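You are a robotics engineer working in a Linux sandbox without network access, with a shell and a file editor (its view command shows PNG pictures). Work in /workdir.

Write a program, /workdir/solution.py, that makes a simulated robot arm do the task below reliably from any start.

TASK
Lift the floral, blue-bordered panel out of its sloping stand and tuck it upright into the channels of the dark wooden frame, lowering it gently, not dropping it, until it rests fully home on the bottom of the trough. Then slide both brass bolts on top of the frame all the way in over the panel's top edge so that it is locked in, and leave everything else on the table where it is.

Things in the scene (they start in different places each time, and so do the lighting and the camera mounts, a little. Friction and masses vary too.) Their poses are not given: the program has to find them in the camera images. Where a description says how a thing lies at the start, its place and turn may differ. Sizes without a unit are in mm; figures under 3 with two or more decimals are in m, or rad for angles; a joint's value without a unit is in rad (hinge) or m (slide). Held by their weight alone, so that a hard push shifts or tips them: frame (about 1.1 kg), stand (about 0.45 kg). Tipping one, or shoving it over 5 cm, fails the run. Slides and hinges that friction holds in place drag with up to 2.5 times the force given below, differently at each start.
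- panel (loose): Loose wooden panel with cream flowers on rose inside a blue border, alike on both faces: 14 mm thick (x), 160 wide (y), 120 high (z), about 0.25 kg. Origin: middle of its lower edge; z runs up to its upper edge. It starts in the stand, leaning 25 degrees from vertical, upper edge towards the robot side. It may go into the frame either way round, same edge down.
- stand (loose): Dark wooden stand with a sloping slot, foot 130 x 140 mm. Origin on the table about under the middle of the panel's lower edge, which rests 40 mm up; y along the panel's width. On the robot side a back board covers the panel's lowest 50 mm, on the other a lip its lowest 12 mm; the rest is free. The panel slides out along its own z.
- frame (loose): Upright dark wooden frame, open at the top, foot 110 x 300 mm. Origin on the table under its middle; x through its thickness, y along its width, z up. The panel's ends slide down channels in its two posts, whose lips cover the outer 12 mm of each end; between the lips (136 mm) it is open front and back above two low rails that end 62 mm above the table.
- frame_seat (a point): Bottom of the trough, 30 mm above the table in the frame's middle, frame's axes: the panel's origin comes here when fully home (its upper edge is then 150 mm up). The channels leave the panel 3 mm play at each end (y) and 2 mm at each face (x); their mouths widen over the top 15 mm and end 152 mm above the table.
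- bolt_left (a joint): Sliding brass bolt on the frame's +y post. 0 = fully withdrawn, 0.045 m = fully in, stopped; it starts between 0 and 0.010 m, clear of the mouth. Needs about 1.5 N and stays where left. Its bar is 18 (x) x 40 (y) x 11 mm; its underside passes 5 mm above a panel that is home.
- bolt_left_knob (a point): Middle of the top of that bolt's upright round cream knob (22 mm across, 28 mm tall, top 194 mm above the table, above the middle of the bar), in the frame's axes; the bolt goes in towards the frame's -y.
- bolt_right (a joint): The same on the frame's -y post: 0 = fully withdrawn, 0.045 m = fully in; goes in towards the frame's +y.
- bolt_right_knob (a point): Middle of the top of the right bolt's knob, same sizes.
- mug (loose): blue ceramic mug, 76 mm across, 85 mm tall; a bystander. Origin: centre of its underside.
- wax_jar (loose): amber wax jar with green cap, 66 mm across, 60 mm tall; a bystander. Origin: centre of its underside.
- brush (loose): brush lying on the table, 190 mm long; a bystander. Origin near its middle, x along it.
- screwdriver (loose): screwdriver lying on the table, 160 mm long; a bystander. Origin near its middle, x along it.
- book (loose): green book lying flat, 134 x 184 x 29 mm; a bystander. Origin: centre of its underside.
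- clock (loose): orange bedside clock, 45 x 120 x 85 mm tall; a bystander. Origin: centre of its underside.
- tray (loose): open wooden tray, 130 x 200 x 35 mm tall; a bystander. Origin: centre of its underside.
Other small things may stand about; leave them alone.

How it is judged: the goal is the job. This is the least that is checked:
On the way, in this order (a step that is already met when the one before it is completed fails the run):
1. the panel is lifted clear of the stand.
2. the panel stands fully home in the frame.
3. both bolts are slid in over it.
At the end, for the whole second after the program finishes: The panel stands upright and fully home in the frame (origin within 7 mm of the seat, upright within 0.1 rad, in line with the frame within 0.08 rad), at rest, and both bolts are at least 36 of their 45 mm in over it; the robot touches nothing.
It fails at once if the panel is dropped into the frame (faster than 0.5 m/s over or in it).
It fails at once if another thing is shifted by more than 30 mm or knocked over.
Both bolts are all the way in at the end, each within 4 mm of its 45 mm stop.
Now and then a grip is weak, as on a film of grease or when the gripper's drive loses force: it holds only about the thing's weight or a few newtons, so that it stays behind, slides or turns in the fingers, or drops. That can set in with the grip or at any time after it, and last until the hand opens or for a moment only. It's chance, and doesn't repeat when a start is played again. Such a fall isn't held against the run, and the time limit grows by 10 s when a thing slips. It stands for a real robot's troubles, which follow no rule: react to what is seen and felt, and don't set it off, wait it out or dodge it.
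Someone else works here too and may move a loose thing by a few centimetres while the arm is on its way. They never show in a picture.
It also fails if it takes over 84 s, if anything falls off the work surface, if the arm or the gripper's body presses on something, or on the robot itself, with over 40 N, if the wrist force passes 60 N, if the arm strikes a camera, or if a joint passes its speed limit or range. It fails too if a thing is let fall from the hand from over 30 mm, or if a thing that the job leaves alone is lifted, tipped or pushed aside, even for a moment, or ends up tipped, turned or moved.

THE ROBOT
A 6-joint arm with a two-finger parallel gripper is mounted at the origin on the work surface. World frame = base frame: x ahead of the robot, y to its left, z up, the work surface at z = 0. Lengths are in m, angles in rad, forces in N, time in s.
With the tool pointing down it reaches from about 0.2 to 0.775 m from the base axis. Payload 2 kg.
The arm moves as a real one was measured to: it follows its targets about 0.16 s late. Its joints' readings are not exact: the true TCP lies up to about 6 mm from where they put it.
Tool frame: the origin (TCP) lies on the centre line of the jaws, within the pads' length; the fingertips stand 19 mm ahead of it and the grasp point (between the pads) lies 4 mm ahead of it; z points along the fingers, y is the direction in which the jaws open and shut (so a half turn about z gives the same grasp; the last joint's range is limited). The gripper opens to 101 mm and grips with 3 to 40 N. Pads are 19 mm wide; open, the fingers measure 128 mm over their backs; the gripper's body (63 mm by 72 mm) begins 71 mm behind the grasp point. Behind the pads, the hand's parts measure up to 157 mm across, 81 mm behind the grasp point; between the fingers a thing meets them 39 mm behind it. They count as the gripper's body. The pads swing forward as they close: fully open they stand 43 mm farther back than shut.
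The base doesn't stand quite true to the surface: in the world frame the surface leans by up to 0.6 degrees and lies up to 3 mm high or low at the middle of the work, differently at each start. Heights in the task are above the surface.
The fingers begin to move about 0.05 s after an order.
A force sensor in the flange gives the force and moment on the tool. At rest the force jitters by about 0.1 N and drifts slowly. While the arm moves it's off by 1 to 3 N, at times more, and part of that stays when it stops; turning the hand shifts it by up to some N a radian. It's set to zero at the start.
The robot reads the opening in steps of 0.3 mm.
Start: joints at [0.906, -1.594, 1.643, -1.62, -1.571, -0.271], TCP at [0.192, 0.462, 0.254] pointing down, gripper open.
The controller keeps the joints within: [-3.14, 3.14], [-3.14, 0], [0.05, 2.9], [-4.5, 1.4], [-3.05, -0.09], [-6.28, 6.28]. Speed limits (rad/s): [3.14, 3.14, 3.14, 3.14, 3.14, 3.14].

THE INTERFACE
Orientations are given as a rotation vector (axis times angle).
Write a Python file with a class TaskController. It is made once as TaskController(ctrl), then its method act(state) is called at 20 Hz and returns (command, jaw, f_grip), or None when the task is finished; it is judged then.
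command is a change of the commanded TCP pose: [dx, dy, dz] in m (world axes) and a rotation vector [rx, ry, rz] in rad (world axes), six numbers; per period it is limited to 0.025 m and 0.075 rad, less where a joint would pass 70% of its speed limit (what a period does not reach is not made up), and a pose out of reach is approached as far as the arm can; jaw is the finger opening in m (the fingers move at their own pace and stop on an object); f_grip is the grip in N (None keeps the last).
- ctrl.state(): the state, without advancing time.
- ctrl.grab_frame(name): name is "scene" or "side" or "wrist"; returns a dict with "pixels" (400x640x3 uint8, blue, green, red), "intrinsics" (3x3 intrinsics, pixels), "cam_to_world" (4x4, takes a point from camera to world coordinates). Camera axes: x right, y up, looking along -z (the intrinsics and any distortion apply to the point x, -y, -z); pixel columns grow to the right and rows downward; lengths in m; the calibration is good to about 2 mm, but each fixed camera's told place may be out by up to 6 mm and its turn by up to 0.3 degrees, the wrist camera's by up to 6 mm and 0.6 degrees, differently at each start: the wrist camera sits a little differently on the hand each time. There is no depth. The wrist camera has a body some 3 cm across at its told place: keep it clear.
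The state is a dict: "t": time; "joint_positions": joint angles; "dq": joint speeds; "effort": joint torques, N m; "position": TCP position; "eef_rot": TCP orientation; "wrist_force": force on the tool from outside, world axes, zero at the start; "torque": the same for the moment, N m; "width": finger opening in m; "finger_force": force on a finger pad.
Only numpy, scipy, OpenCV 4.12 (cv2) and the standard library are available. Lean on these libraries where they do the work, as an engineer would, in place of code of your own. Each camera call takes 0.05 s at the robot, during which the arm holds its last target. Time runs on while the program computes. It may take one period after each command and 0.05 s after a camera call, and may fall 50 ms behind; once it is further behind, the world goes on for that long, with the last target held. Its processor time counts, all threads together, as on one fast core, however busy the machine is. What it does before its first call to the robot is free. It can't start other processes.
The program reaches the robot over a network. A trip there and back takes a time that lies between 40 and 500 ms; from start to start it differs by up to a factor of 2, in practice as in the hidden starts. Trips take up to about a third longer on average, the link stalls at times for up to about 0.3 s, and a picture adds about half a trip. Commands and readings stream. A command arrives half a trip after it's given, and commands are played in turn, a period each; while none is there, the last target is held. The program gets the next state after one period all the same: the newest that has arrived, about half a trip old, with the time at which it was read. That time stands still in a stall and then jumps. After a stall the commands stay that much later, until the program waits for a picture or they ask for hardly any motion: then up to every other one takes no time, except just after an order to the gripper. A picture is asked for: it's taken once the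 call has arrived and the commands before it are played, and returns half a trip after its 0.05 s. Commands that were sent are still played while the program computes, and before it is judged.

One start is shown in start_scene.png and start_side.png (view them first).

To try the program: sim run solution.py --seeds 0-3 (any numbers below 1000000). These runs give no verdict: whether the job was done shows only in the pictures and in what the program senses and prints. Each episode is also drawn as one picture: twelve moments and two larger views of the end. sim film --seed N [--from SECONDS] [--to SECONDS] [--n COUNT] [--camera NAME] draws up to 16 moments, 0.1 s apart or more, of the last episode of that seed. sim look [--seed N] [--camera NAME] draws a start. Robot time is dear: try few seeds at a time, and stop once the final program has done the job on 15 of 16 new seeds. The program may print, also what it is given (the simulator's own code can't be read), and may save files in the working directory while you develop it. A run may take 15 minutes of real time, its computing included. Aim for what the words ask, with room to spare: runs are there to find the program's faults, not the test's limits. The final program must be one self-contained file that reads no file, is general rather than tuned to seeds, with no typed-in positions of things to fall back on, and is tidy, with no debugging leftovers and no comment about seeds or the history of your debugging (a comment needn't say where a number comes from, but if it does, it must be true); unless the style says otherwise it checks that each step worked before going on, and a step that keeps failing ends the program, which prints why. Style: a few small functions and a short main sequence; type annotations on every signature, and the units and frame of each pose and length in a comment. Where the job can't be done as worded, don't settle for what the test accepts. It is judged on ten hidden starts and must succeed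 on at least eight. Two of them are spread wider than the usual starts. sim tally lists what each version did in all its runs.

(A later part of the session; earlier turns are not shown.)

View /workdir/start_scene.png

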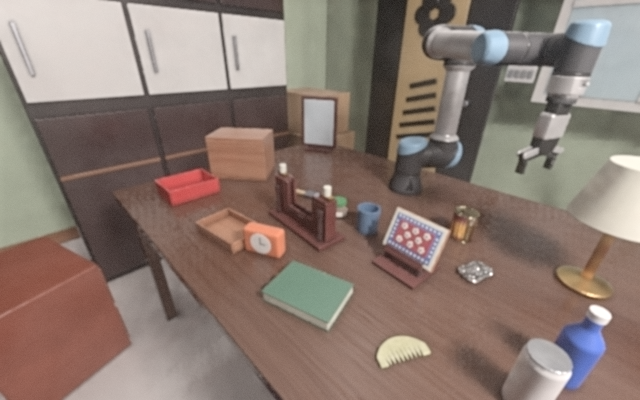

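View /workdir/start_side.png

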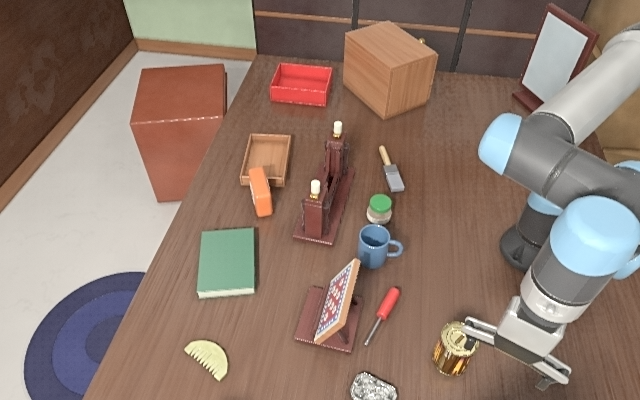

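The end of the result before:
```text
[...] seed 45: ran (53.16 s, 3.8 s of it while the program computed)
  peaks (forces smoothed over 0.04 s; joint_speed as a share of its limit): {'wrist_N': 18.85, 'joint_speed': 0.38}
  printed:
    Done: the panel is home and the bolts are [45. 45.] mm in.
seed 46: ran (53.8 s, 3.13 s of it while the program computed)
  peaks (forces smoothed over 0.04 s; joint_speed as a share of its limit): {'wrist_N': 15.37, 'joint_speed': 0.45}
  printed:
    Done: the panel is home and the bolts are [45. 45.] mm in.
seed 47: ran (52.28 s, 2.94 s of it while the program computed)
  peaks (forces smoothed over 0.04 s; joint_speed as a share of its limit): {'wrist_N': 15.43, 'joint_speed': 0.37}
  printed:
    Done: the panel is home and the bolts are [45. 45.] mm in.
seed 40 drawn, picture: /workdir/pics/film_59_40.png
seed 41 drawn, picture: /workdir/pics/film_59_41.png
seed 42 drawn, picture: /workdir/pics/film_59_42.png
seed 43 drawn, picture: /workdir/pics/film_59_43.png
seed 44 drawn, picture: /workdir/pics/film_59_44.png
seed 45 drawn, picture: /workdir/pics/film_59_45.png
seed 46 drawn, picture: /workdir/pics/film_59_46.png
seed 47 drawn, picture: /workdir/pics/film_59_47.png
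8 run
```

```bash
cd /workdir && grep -h -o "upsets.*" dev/runs.log | sed 's/[0-9.]\+/N/g' | sort | uniq -c; grep -B3 -A1 -E "slipped|stayed behind" dev/runs.log | cut -c1-150 | tail -50; sim film --seed 40 --from 14 --to 33 --n 16 --camera side
```

```text
     15 upsets: ['frame was moved N mm at N s']
     21.2   probe grasp False left 0.0 peak [-1.8  0.9  0.3] ff 0 w 45.1
     23.4   v8 held_panel P [  0.   -0.4 -14.4] [-1.1 -0.6 -0.2]  s=0.77
     25.5   probe lift False left 0.0 peak [ 0.1 -0.7  2.1] ff 21 w 13.4
     26.6 put_panel_in_frame: the panel slipped in the fingers
     28.2   v9 find_panel P [ 505.7 -172.5  131.6] [-26.8 -25.5   0.6]  s=0.81
--
     31.3   probe grasp False left 0.0 peak [-1.2 -0.  -1.3] ff 0 w 45.1
     33.5   v11 held_panel P [ -0.   -0.5 -18.3] [-0.5 -0.4 -0.3]  s=0.77
     34.6   probe lift True left 31.4 peak [-10.9   6.3  42.1] ff 26 w 13.4
     35.6 put_panel_in_frame: the panel slipped in the fingers
     37.3   v12 find_panel P [410.  -90.   40.1] [-27.  -62.5   1.3]  s=0.73
--
     12.4   v4 grasp P [558.3 -52.  135.1] [  9.9 -25.9   0.4]  s=0.83
     13.8   probe grasp False left 0.0 peak [-1.8  0.8  1.3] ff 0 w 45.1
     16.1   v5 held_panel P [-545.6  148.5   54.8] [-11.2  25.5  -5.2]  s=0.00
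     17.3 put_panel_in_frame: the panel slipped in the fingers
     18.8   v6 find_panel P [558.7 -50.7 132.4] [  9.9 -25.7  -0.1]  s=0.88
--
     16.9   v5 grasp P [ 0.7 -0.3  0. ] [-0.3 -0.5 -0.1]  s=0.87
     18.4   v6 held_panel P [  0.7   0.4 -32.4] [-0.2 -0.4 -0.3]  s=0.82
     19.0   probe lift False left 0.0 peak [-2.6  0.2  3.9] ff 19 w 12.7
     20.1 take_panel: the panel slipped in the fingers
     22.2   v7 panel_by_face P [ 451.7 -168.2  130.6] [ 10.3 -25.   -0.6]  s=0.86
--
     16.0   v5 grasp P [1.  0.2 0. ] [-0.6 -1.   0. ]  s=0.89
     17.3   v6 held_panel P [  1.    0.5 -30.6] [-0.7 -0.8  0.1]  s=0.88
     18.0   probe lift False left 0.0 peak [-1.4 -0.   1.8] ff 10 w 13.4
     19.1 take_panel: the panel slipped in the fingers
     21.1   v7 find_panel P [ 577.6 -155.   132.9] [ 16.6 -24.8  -0.5]  s=0.97
--
     25.9   v9 grasp P [1.1 0.2 0. ] [-0.3 -0.9  0.1]  s=0.86
     27.2   v10 held_panel P [  1.1   0.5 -30.5] [-0.6 -0.9  0.1]  s=0.89
     27.9   probe lift False left 0.0 peak [-1.3 -0.7  2.9] ff 9 w 13.4
     28.9 take_panel: the panel slipped in the fingers
     30.9   v11 find_panel P [ 577.3 -155.2  132.9] [ 16.7 -24.8  -0.5]  s=0.97
picture: /workdir/pics/part_2_40.png
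```

View /workdir/pics/part_2_40.png

```bash
cd /workdir && sim film --seed 40 --from 15.5 --to 20 --n 12 --camera wrist;  sim film --seed 41 --from 14.5 --to 19.5 --n 12 --camera wrist
```

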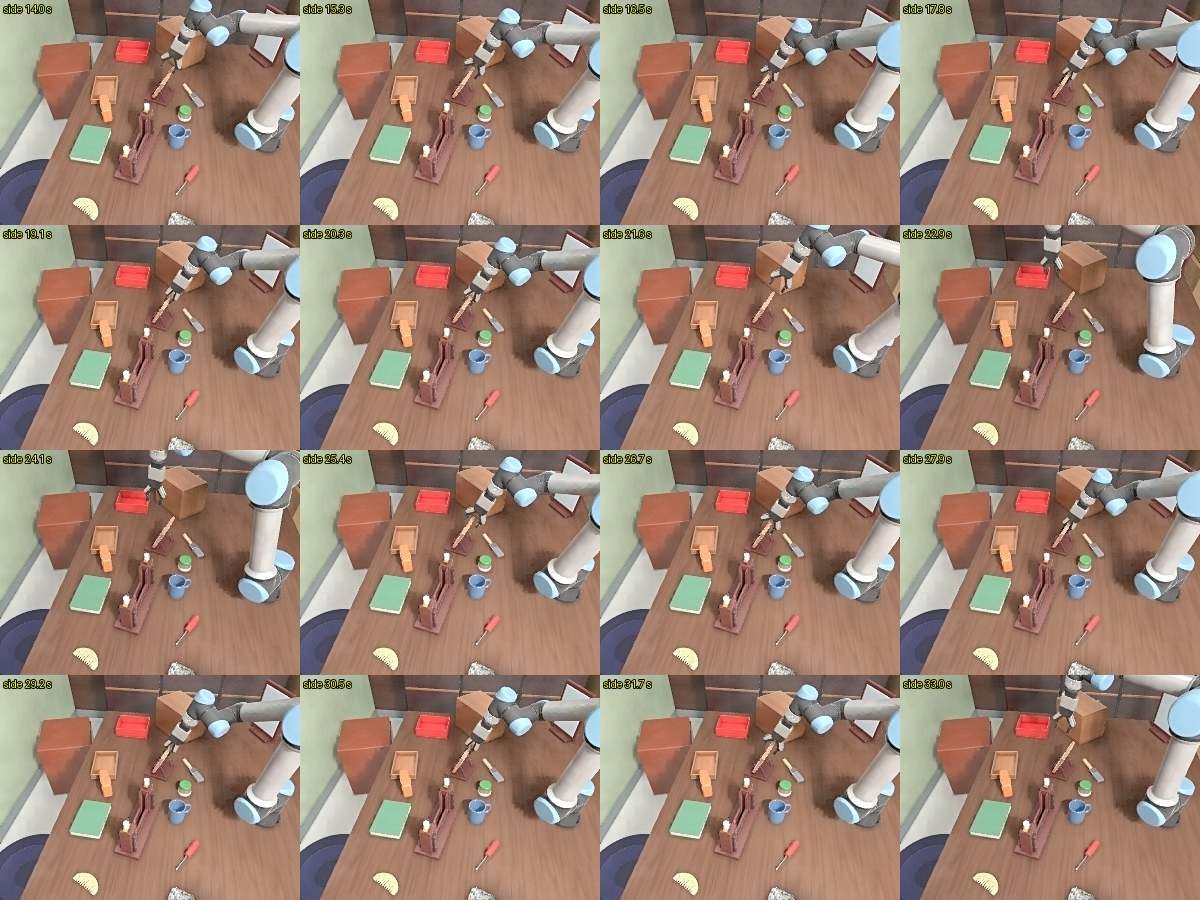

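```text
picture: /workdir/pics/part_3_40.png
picture: /workdir/pics/part_4_41.png
```

View /workdir/pics/part_3_40.png

View /workdir/pics/part_4_41.png

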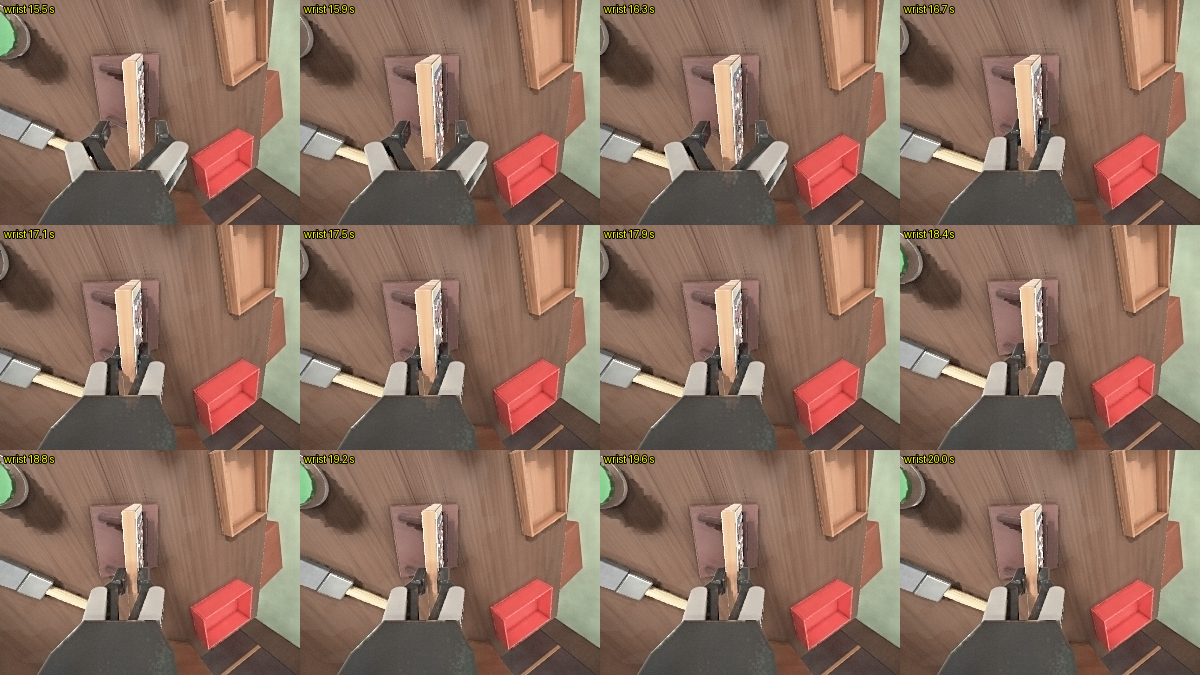

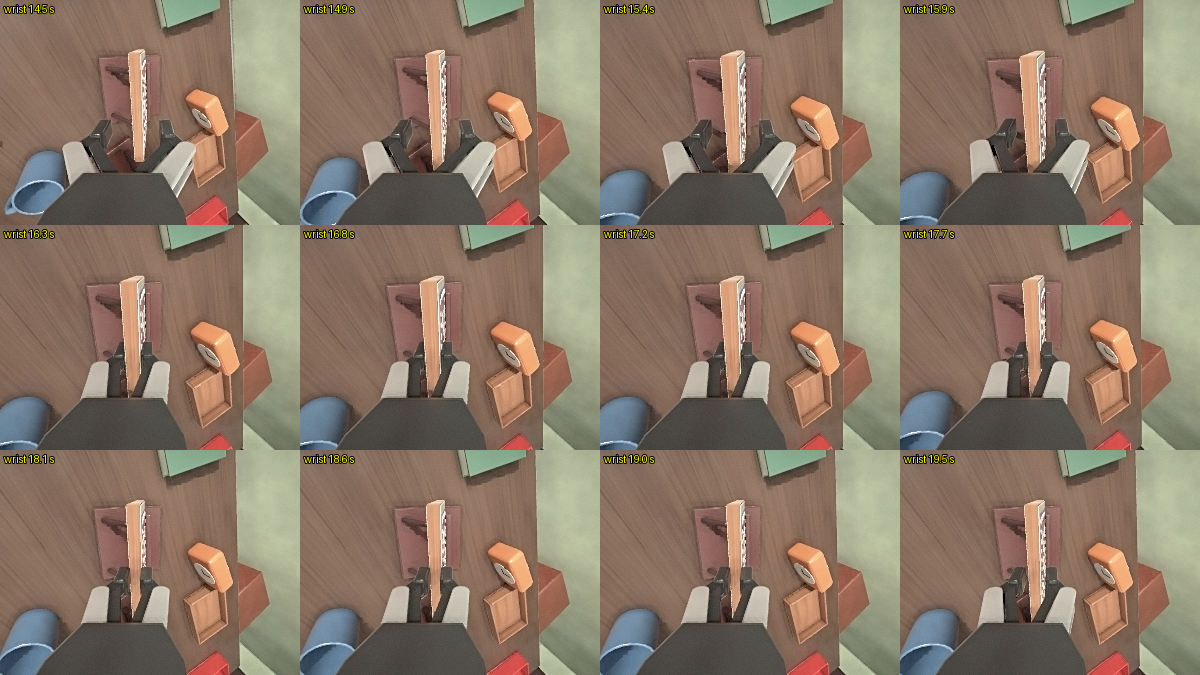

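```bash
cd /workdir && sim run solution.py --seeds 48-55 2>&1 | cut -c1-230
```

```text
seed 48: ran (62.13 s, 4.26 s of it while the program computed)
  peaks (forces smoothed over 0.04 s; joint_speed as a share of its limit): {'wrist_N': 17.07, 'joint_speed': 0.42}; upsets: ['frame was moved 16 mm at 24.6 s']
  printed:
    insert: looking for the frame again
    Done: the panel is home and the bolts are [45. 45.] mm in.
seed 49: ran (56.55 s, 3.47 s of it while the program computed)
  peaks (forces smoothed over 0.04 s; joint_speed as a share of its limit): {'wrist_N': 17.65, 'joint_speed': 0.38}
  printed:
    Done: the panel is home and the bolts are [45. 45.] mm in.
seed 50: ran (51.34 s, 2.9 s of it while the program computed)
  peaks (forces smoothed over 0.04 s; joint_speed as a share of its limit): {'wrist_N': 15.11, 'joint_speed': 0.42}
  printed:
    Done: the panel is home and the bolts are [45. 44.] mm in.
seed 51: ran (52.6 s, 2.89 s of it while the program computed)
  peaks (forces smoothed over 0.04 s; joint_speed as a share of its limit): {'wrist_N': 17.03, 'joint_speed': 0.31}
  printed:
    Done: the panel is home and the bolts are [45. 46.] mm in.
seed 52: ran (52.51 s, 3.25 s of it while the program computed)
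  peaks (forces smoothed over 0.04 s; joint_speed as a share of its limit): {'wrist_N': 17.9, 'joint_speed': 0.33}
  printed:
    Done: the panel is home and the bolts are [45. 45.] mm in.
seed 53: ran (53.86 s, 3.04 s of it while the program computed)
  peaks (forces smoothed over 0.04 s; joint_speed as a share of its limit): {'wrist_N': 16.71, 'joint_speed': 0.34}
  printed:
    Done: the panel is home and the bolts are [45. 45.] mm in.
seed 54: ran (71.11 s, 3.81 s of it while the program computed)
  peaks (forces smoothed over 0.04 s; joint_speed as a share of its limit): {'wrist_N': 16.83, 'joint_speed': 0.3}; upsets: ['frame was moved 30 mm at 30.3 s']
  printed:
    insert: looking for the frame again
    Done: the panel is home and the bolts are [45. 45.] mm in.
seed 55: ran (54.18 s, 2.71 s of it while the program computed)
  peaks (forces smoothed over 0.04 s; joint_speed as a share of its limit): {'wrist_N': 18.8, 'joint_speed': 0.26}
  printed:
    Done: the panel is home and the bolts are [45. 45.] mm in.
seed 48 drawn, picture: /workdir/pics/film_67_48.png
seed 49 drawn, picture: /workdir/pics/film_67_49.png
seed 50 drawn, picture: /workdir/pics/film_67_50.png
seed 51 drawn, picture: /workdir/pics/film_67_51.png
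seed 52 drawn, picture: /workdir/pics/film_67_52.png
seed 53 drawn, picture: /workdir/pics/film_67_53.png
seed 54 drawn, picture: /workdir/pics/film_67_54.png
seed 55 drawn, picture: /workdir/pics/film_67_55.png
8 run
```

```bash
cd /workdir && python3 - <<'E'
import cv2,numpy as np
ims=[]
for s in range(40,56):
    m=cv2.imread('pics/film_%d_%d.png'%(59 if s<48 else 67,s));h=m.shape[0]
    e=np.hstack([m[675:1000,180:420],cv2.resize(m[675:,600:],(424,325))]).copy();cv2.putText(e,str(s),(5,50),0,1,(0,255,255),2);ims.append(e)
for k in (0,1):
    a=ims[8*k:8*k+8]+[ims[0]*0];cv2.imwrite('dev/end%d.png'%k,np.vstack([np.hstack(a[i:i+3]) for i in (0,3,6)]))
E
sim tally | tail -6; cmp solution.py dev/v5.py && echo same; grep -n -i -E "seed|debug|DBG|open\(\"|pickle" solution.py
```

View /workdir/dev/end0.png

View /workdir/dev/end1.png

```text
version 7, dev/dbg.py: 8 runs, on seeds 10,13,15-20; peak wrist force 22 N, highest fall 0 mm, largest shift of a thing to be left alone 2 mm
version 8, dev/dbg.py: 12 runs, on seeds 18,21-31; peak wrist force 56 N, highest fall 0 mm, largest shift of a thing to be left alone 2 mm
version 9, dev/dbg.py: 1 runs, on seeds 31; peak wrist force 19 N, highest fall 0 mm, largest shift of a thing to be left alone 0 mm
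version 10, dev/dbg.py: 3 runs, on seeds 32-34; peak wrist force 79 N, highest fall 0 mm, largest shift of a thing to be left alone 1 mm
version 11, dev/dbg.py: 4 runs, on seeds 33-36; peak wrist force 45 N, highest fall 1 mm, largest shift of a thing to be left alone 1 mm
version 12, solution.py as it stands: 16 runs, on seeds 40-55; peak wrist force 20 N, highest fall 0 mm, largest shift of a thing to be left alone 2 mm
same
```

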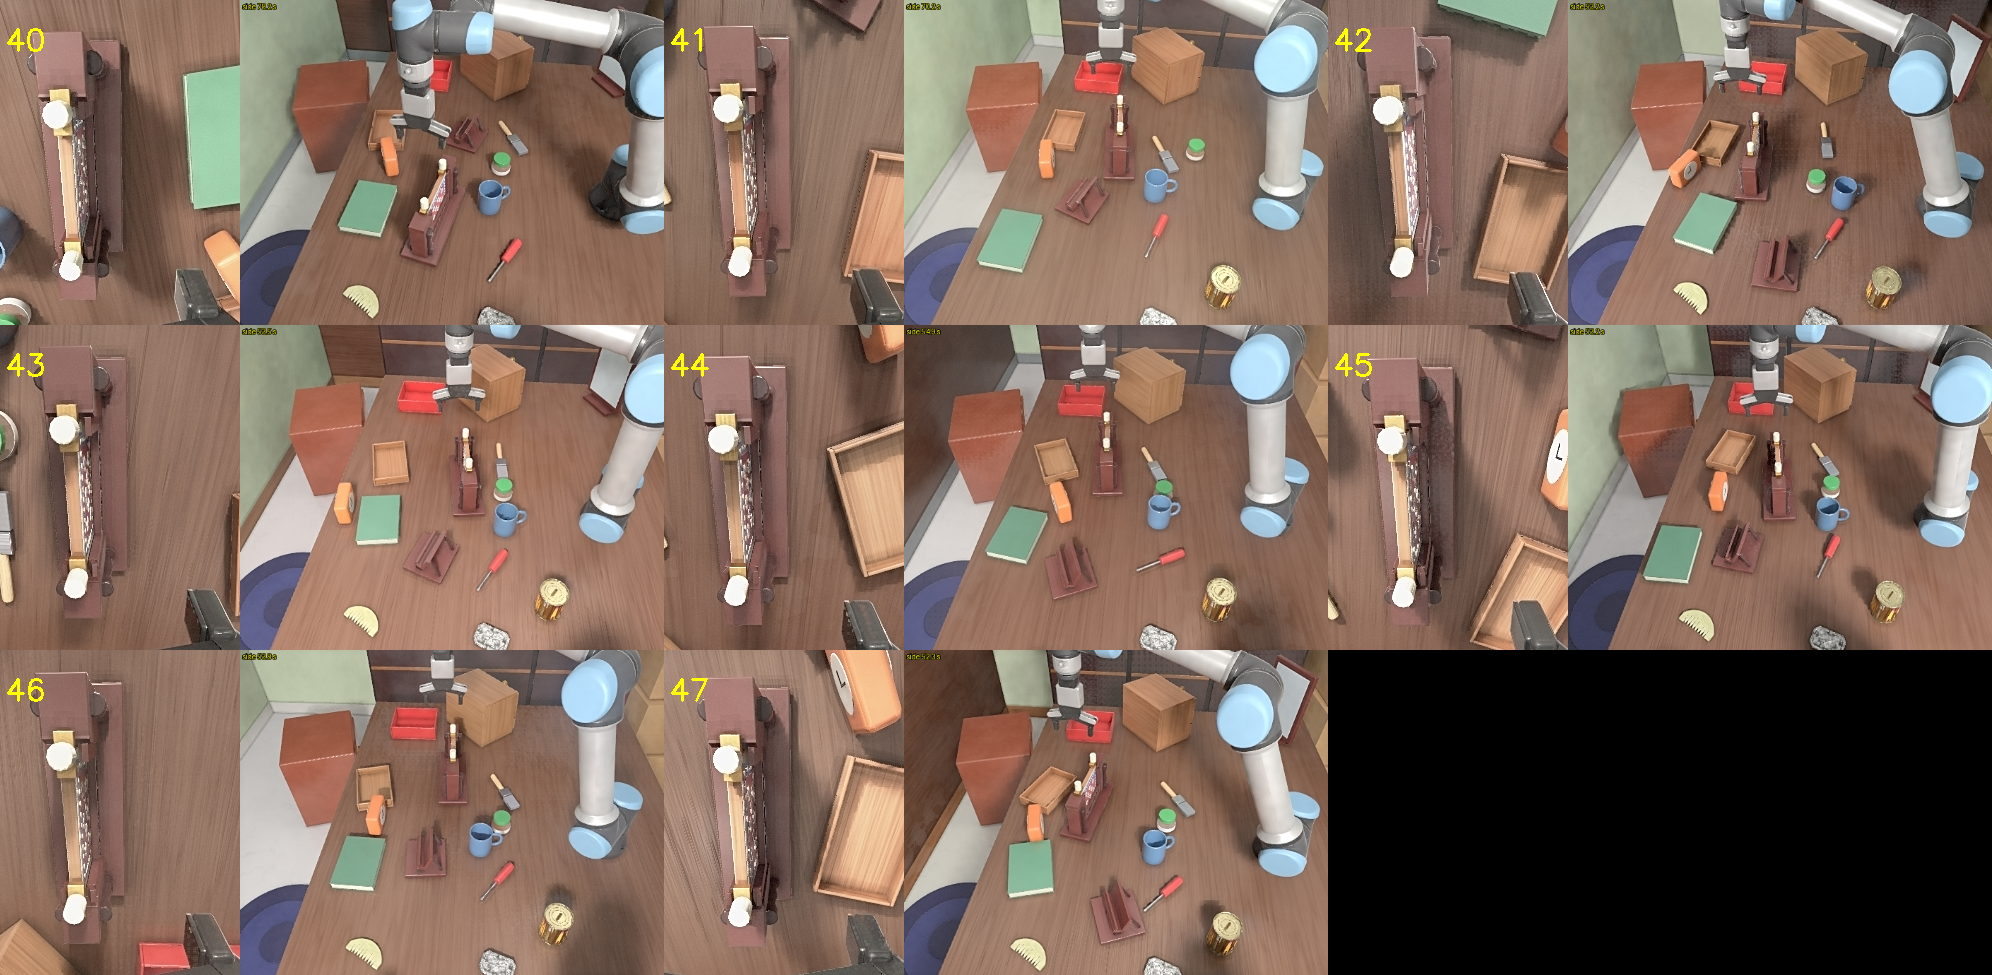

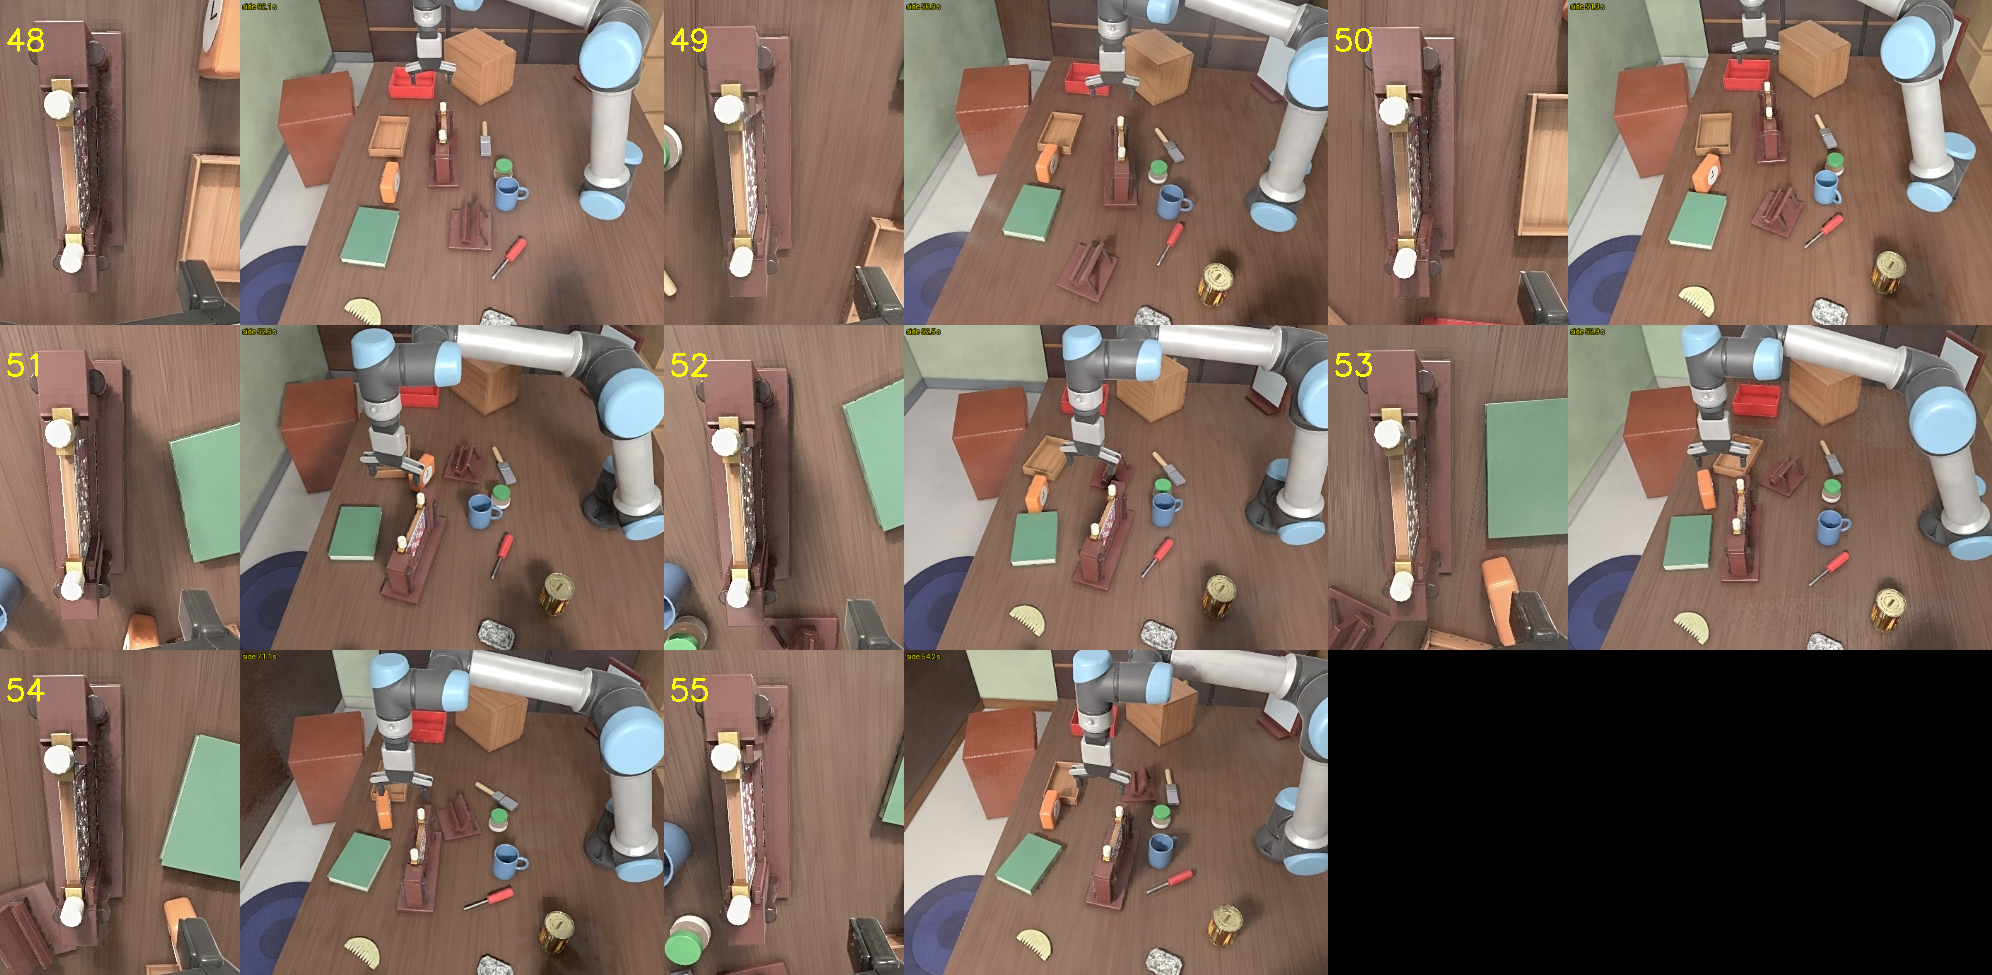

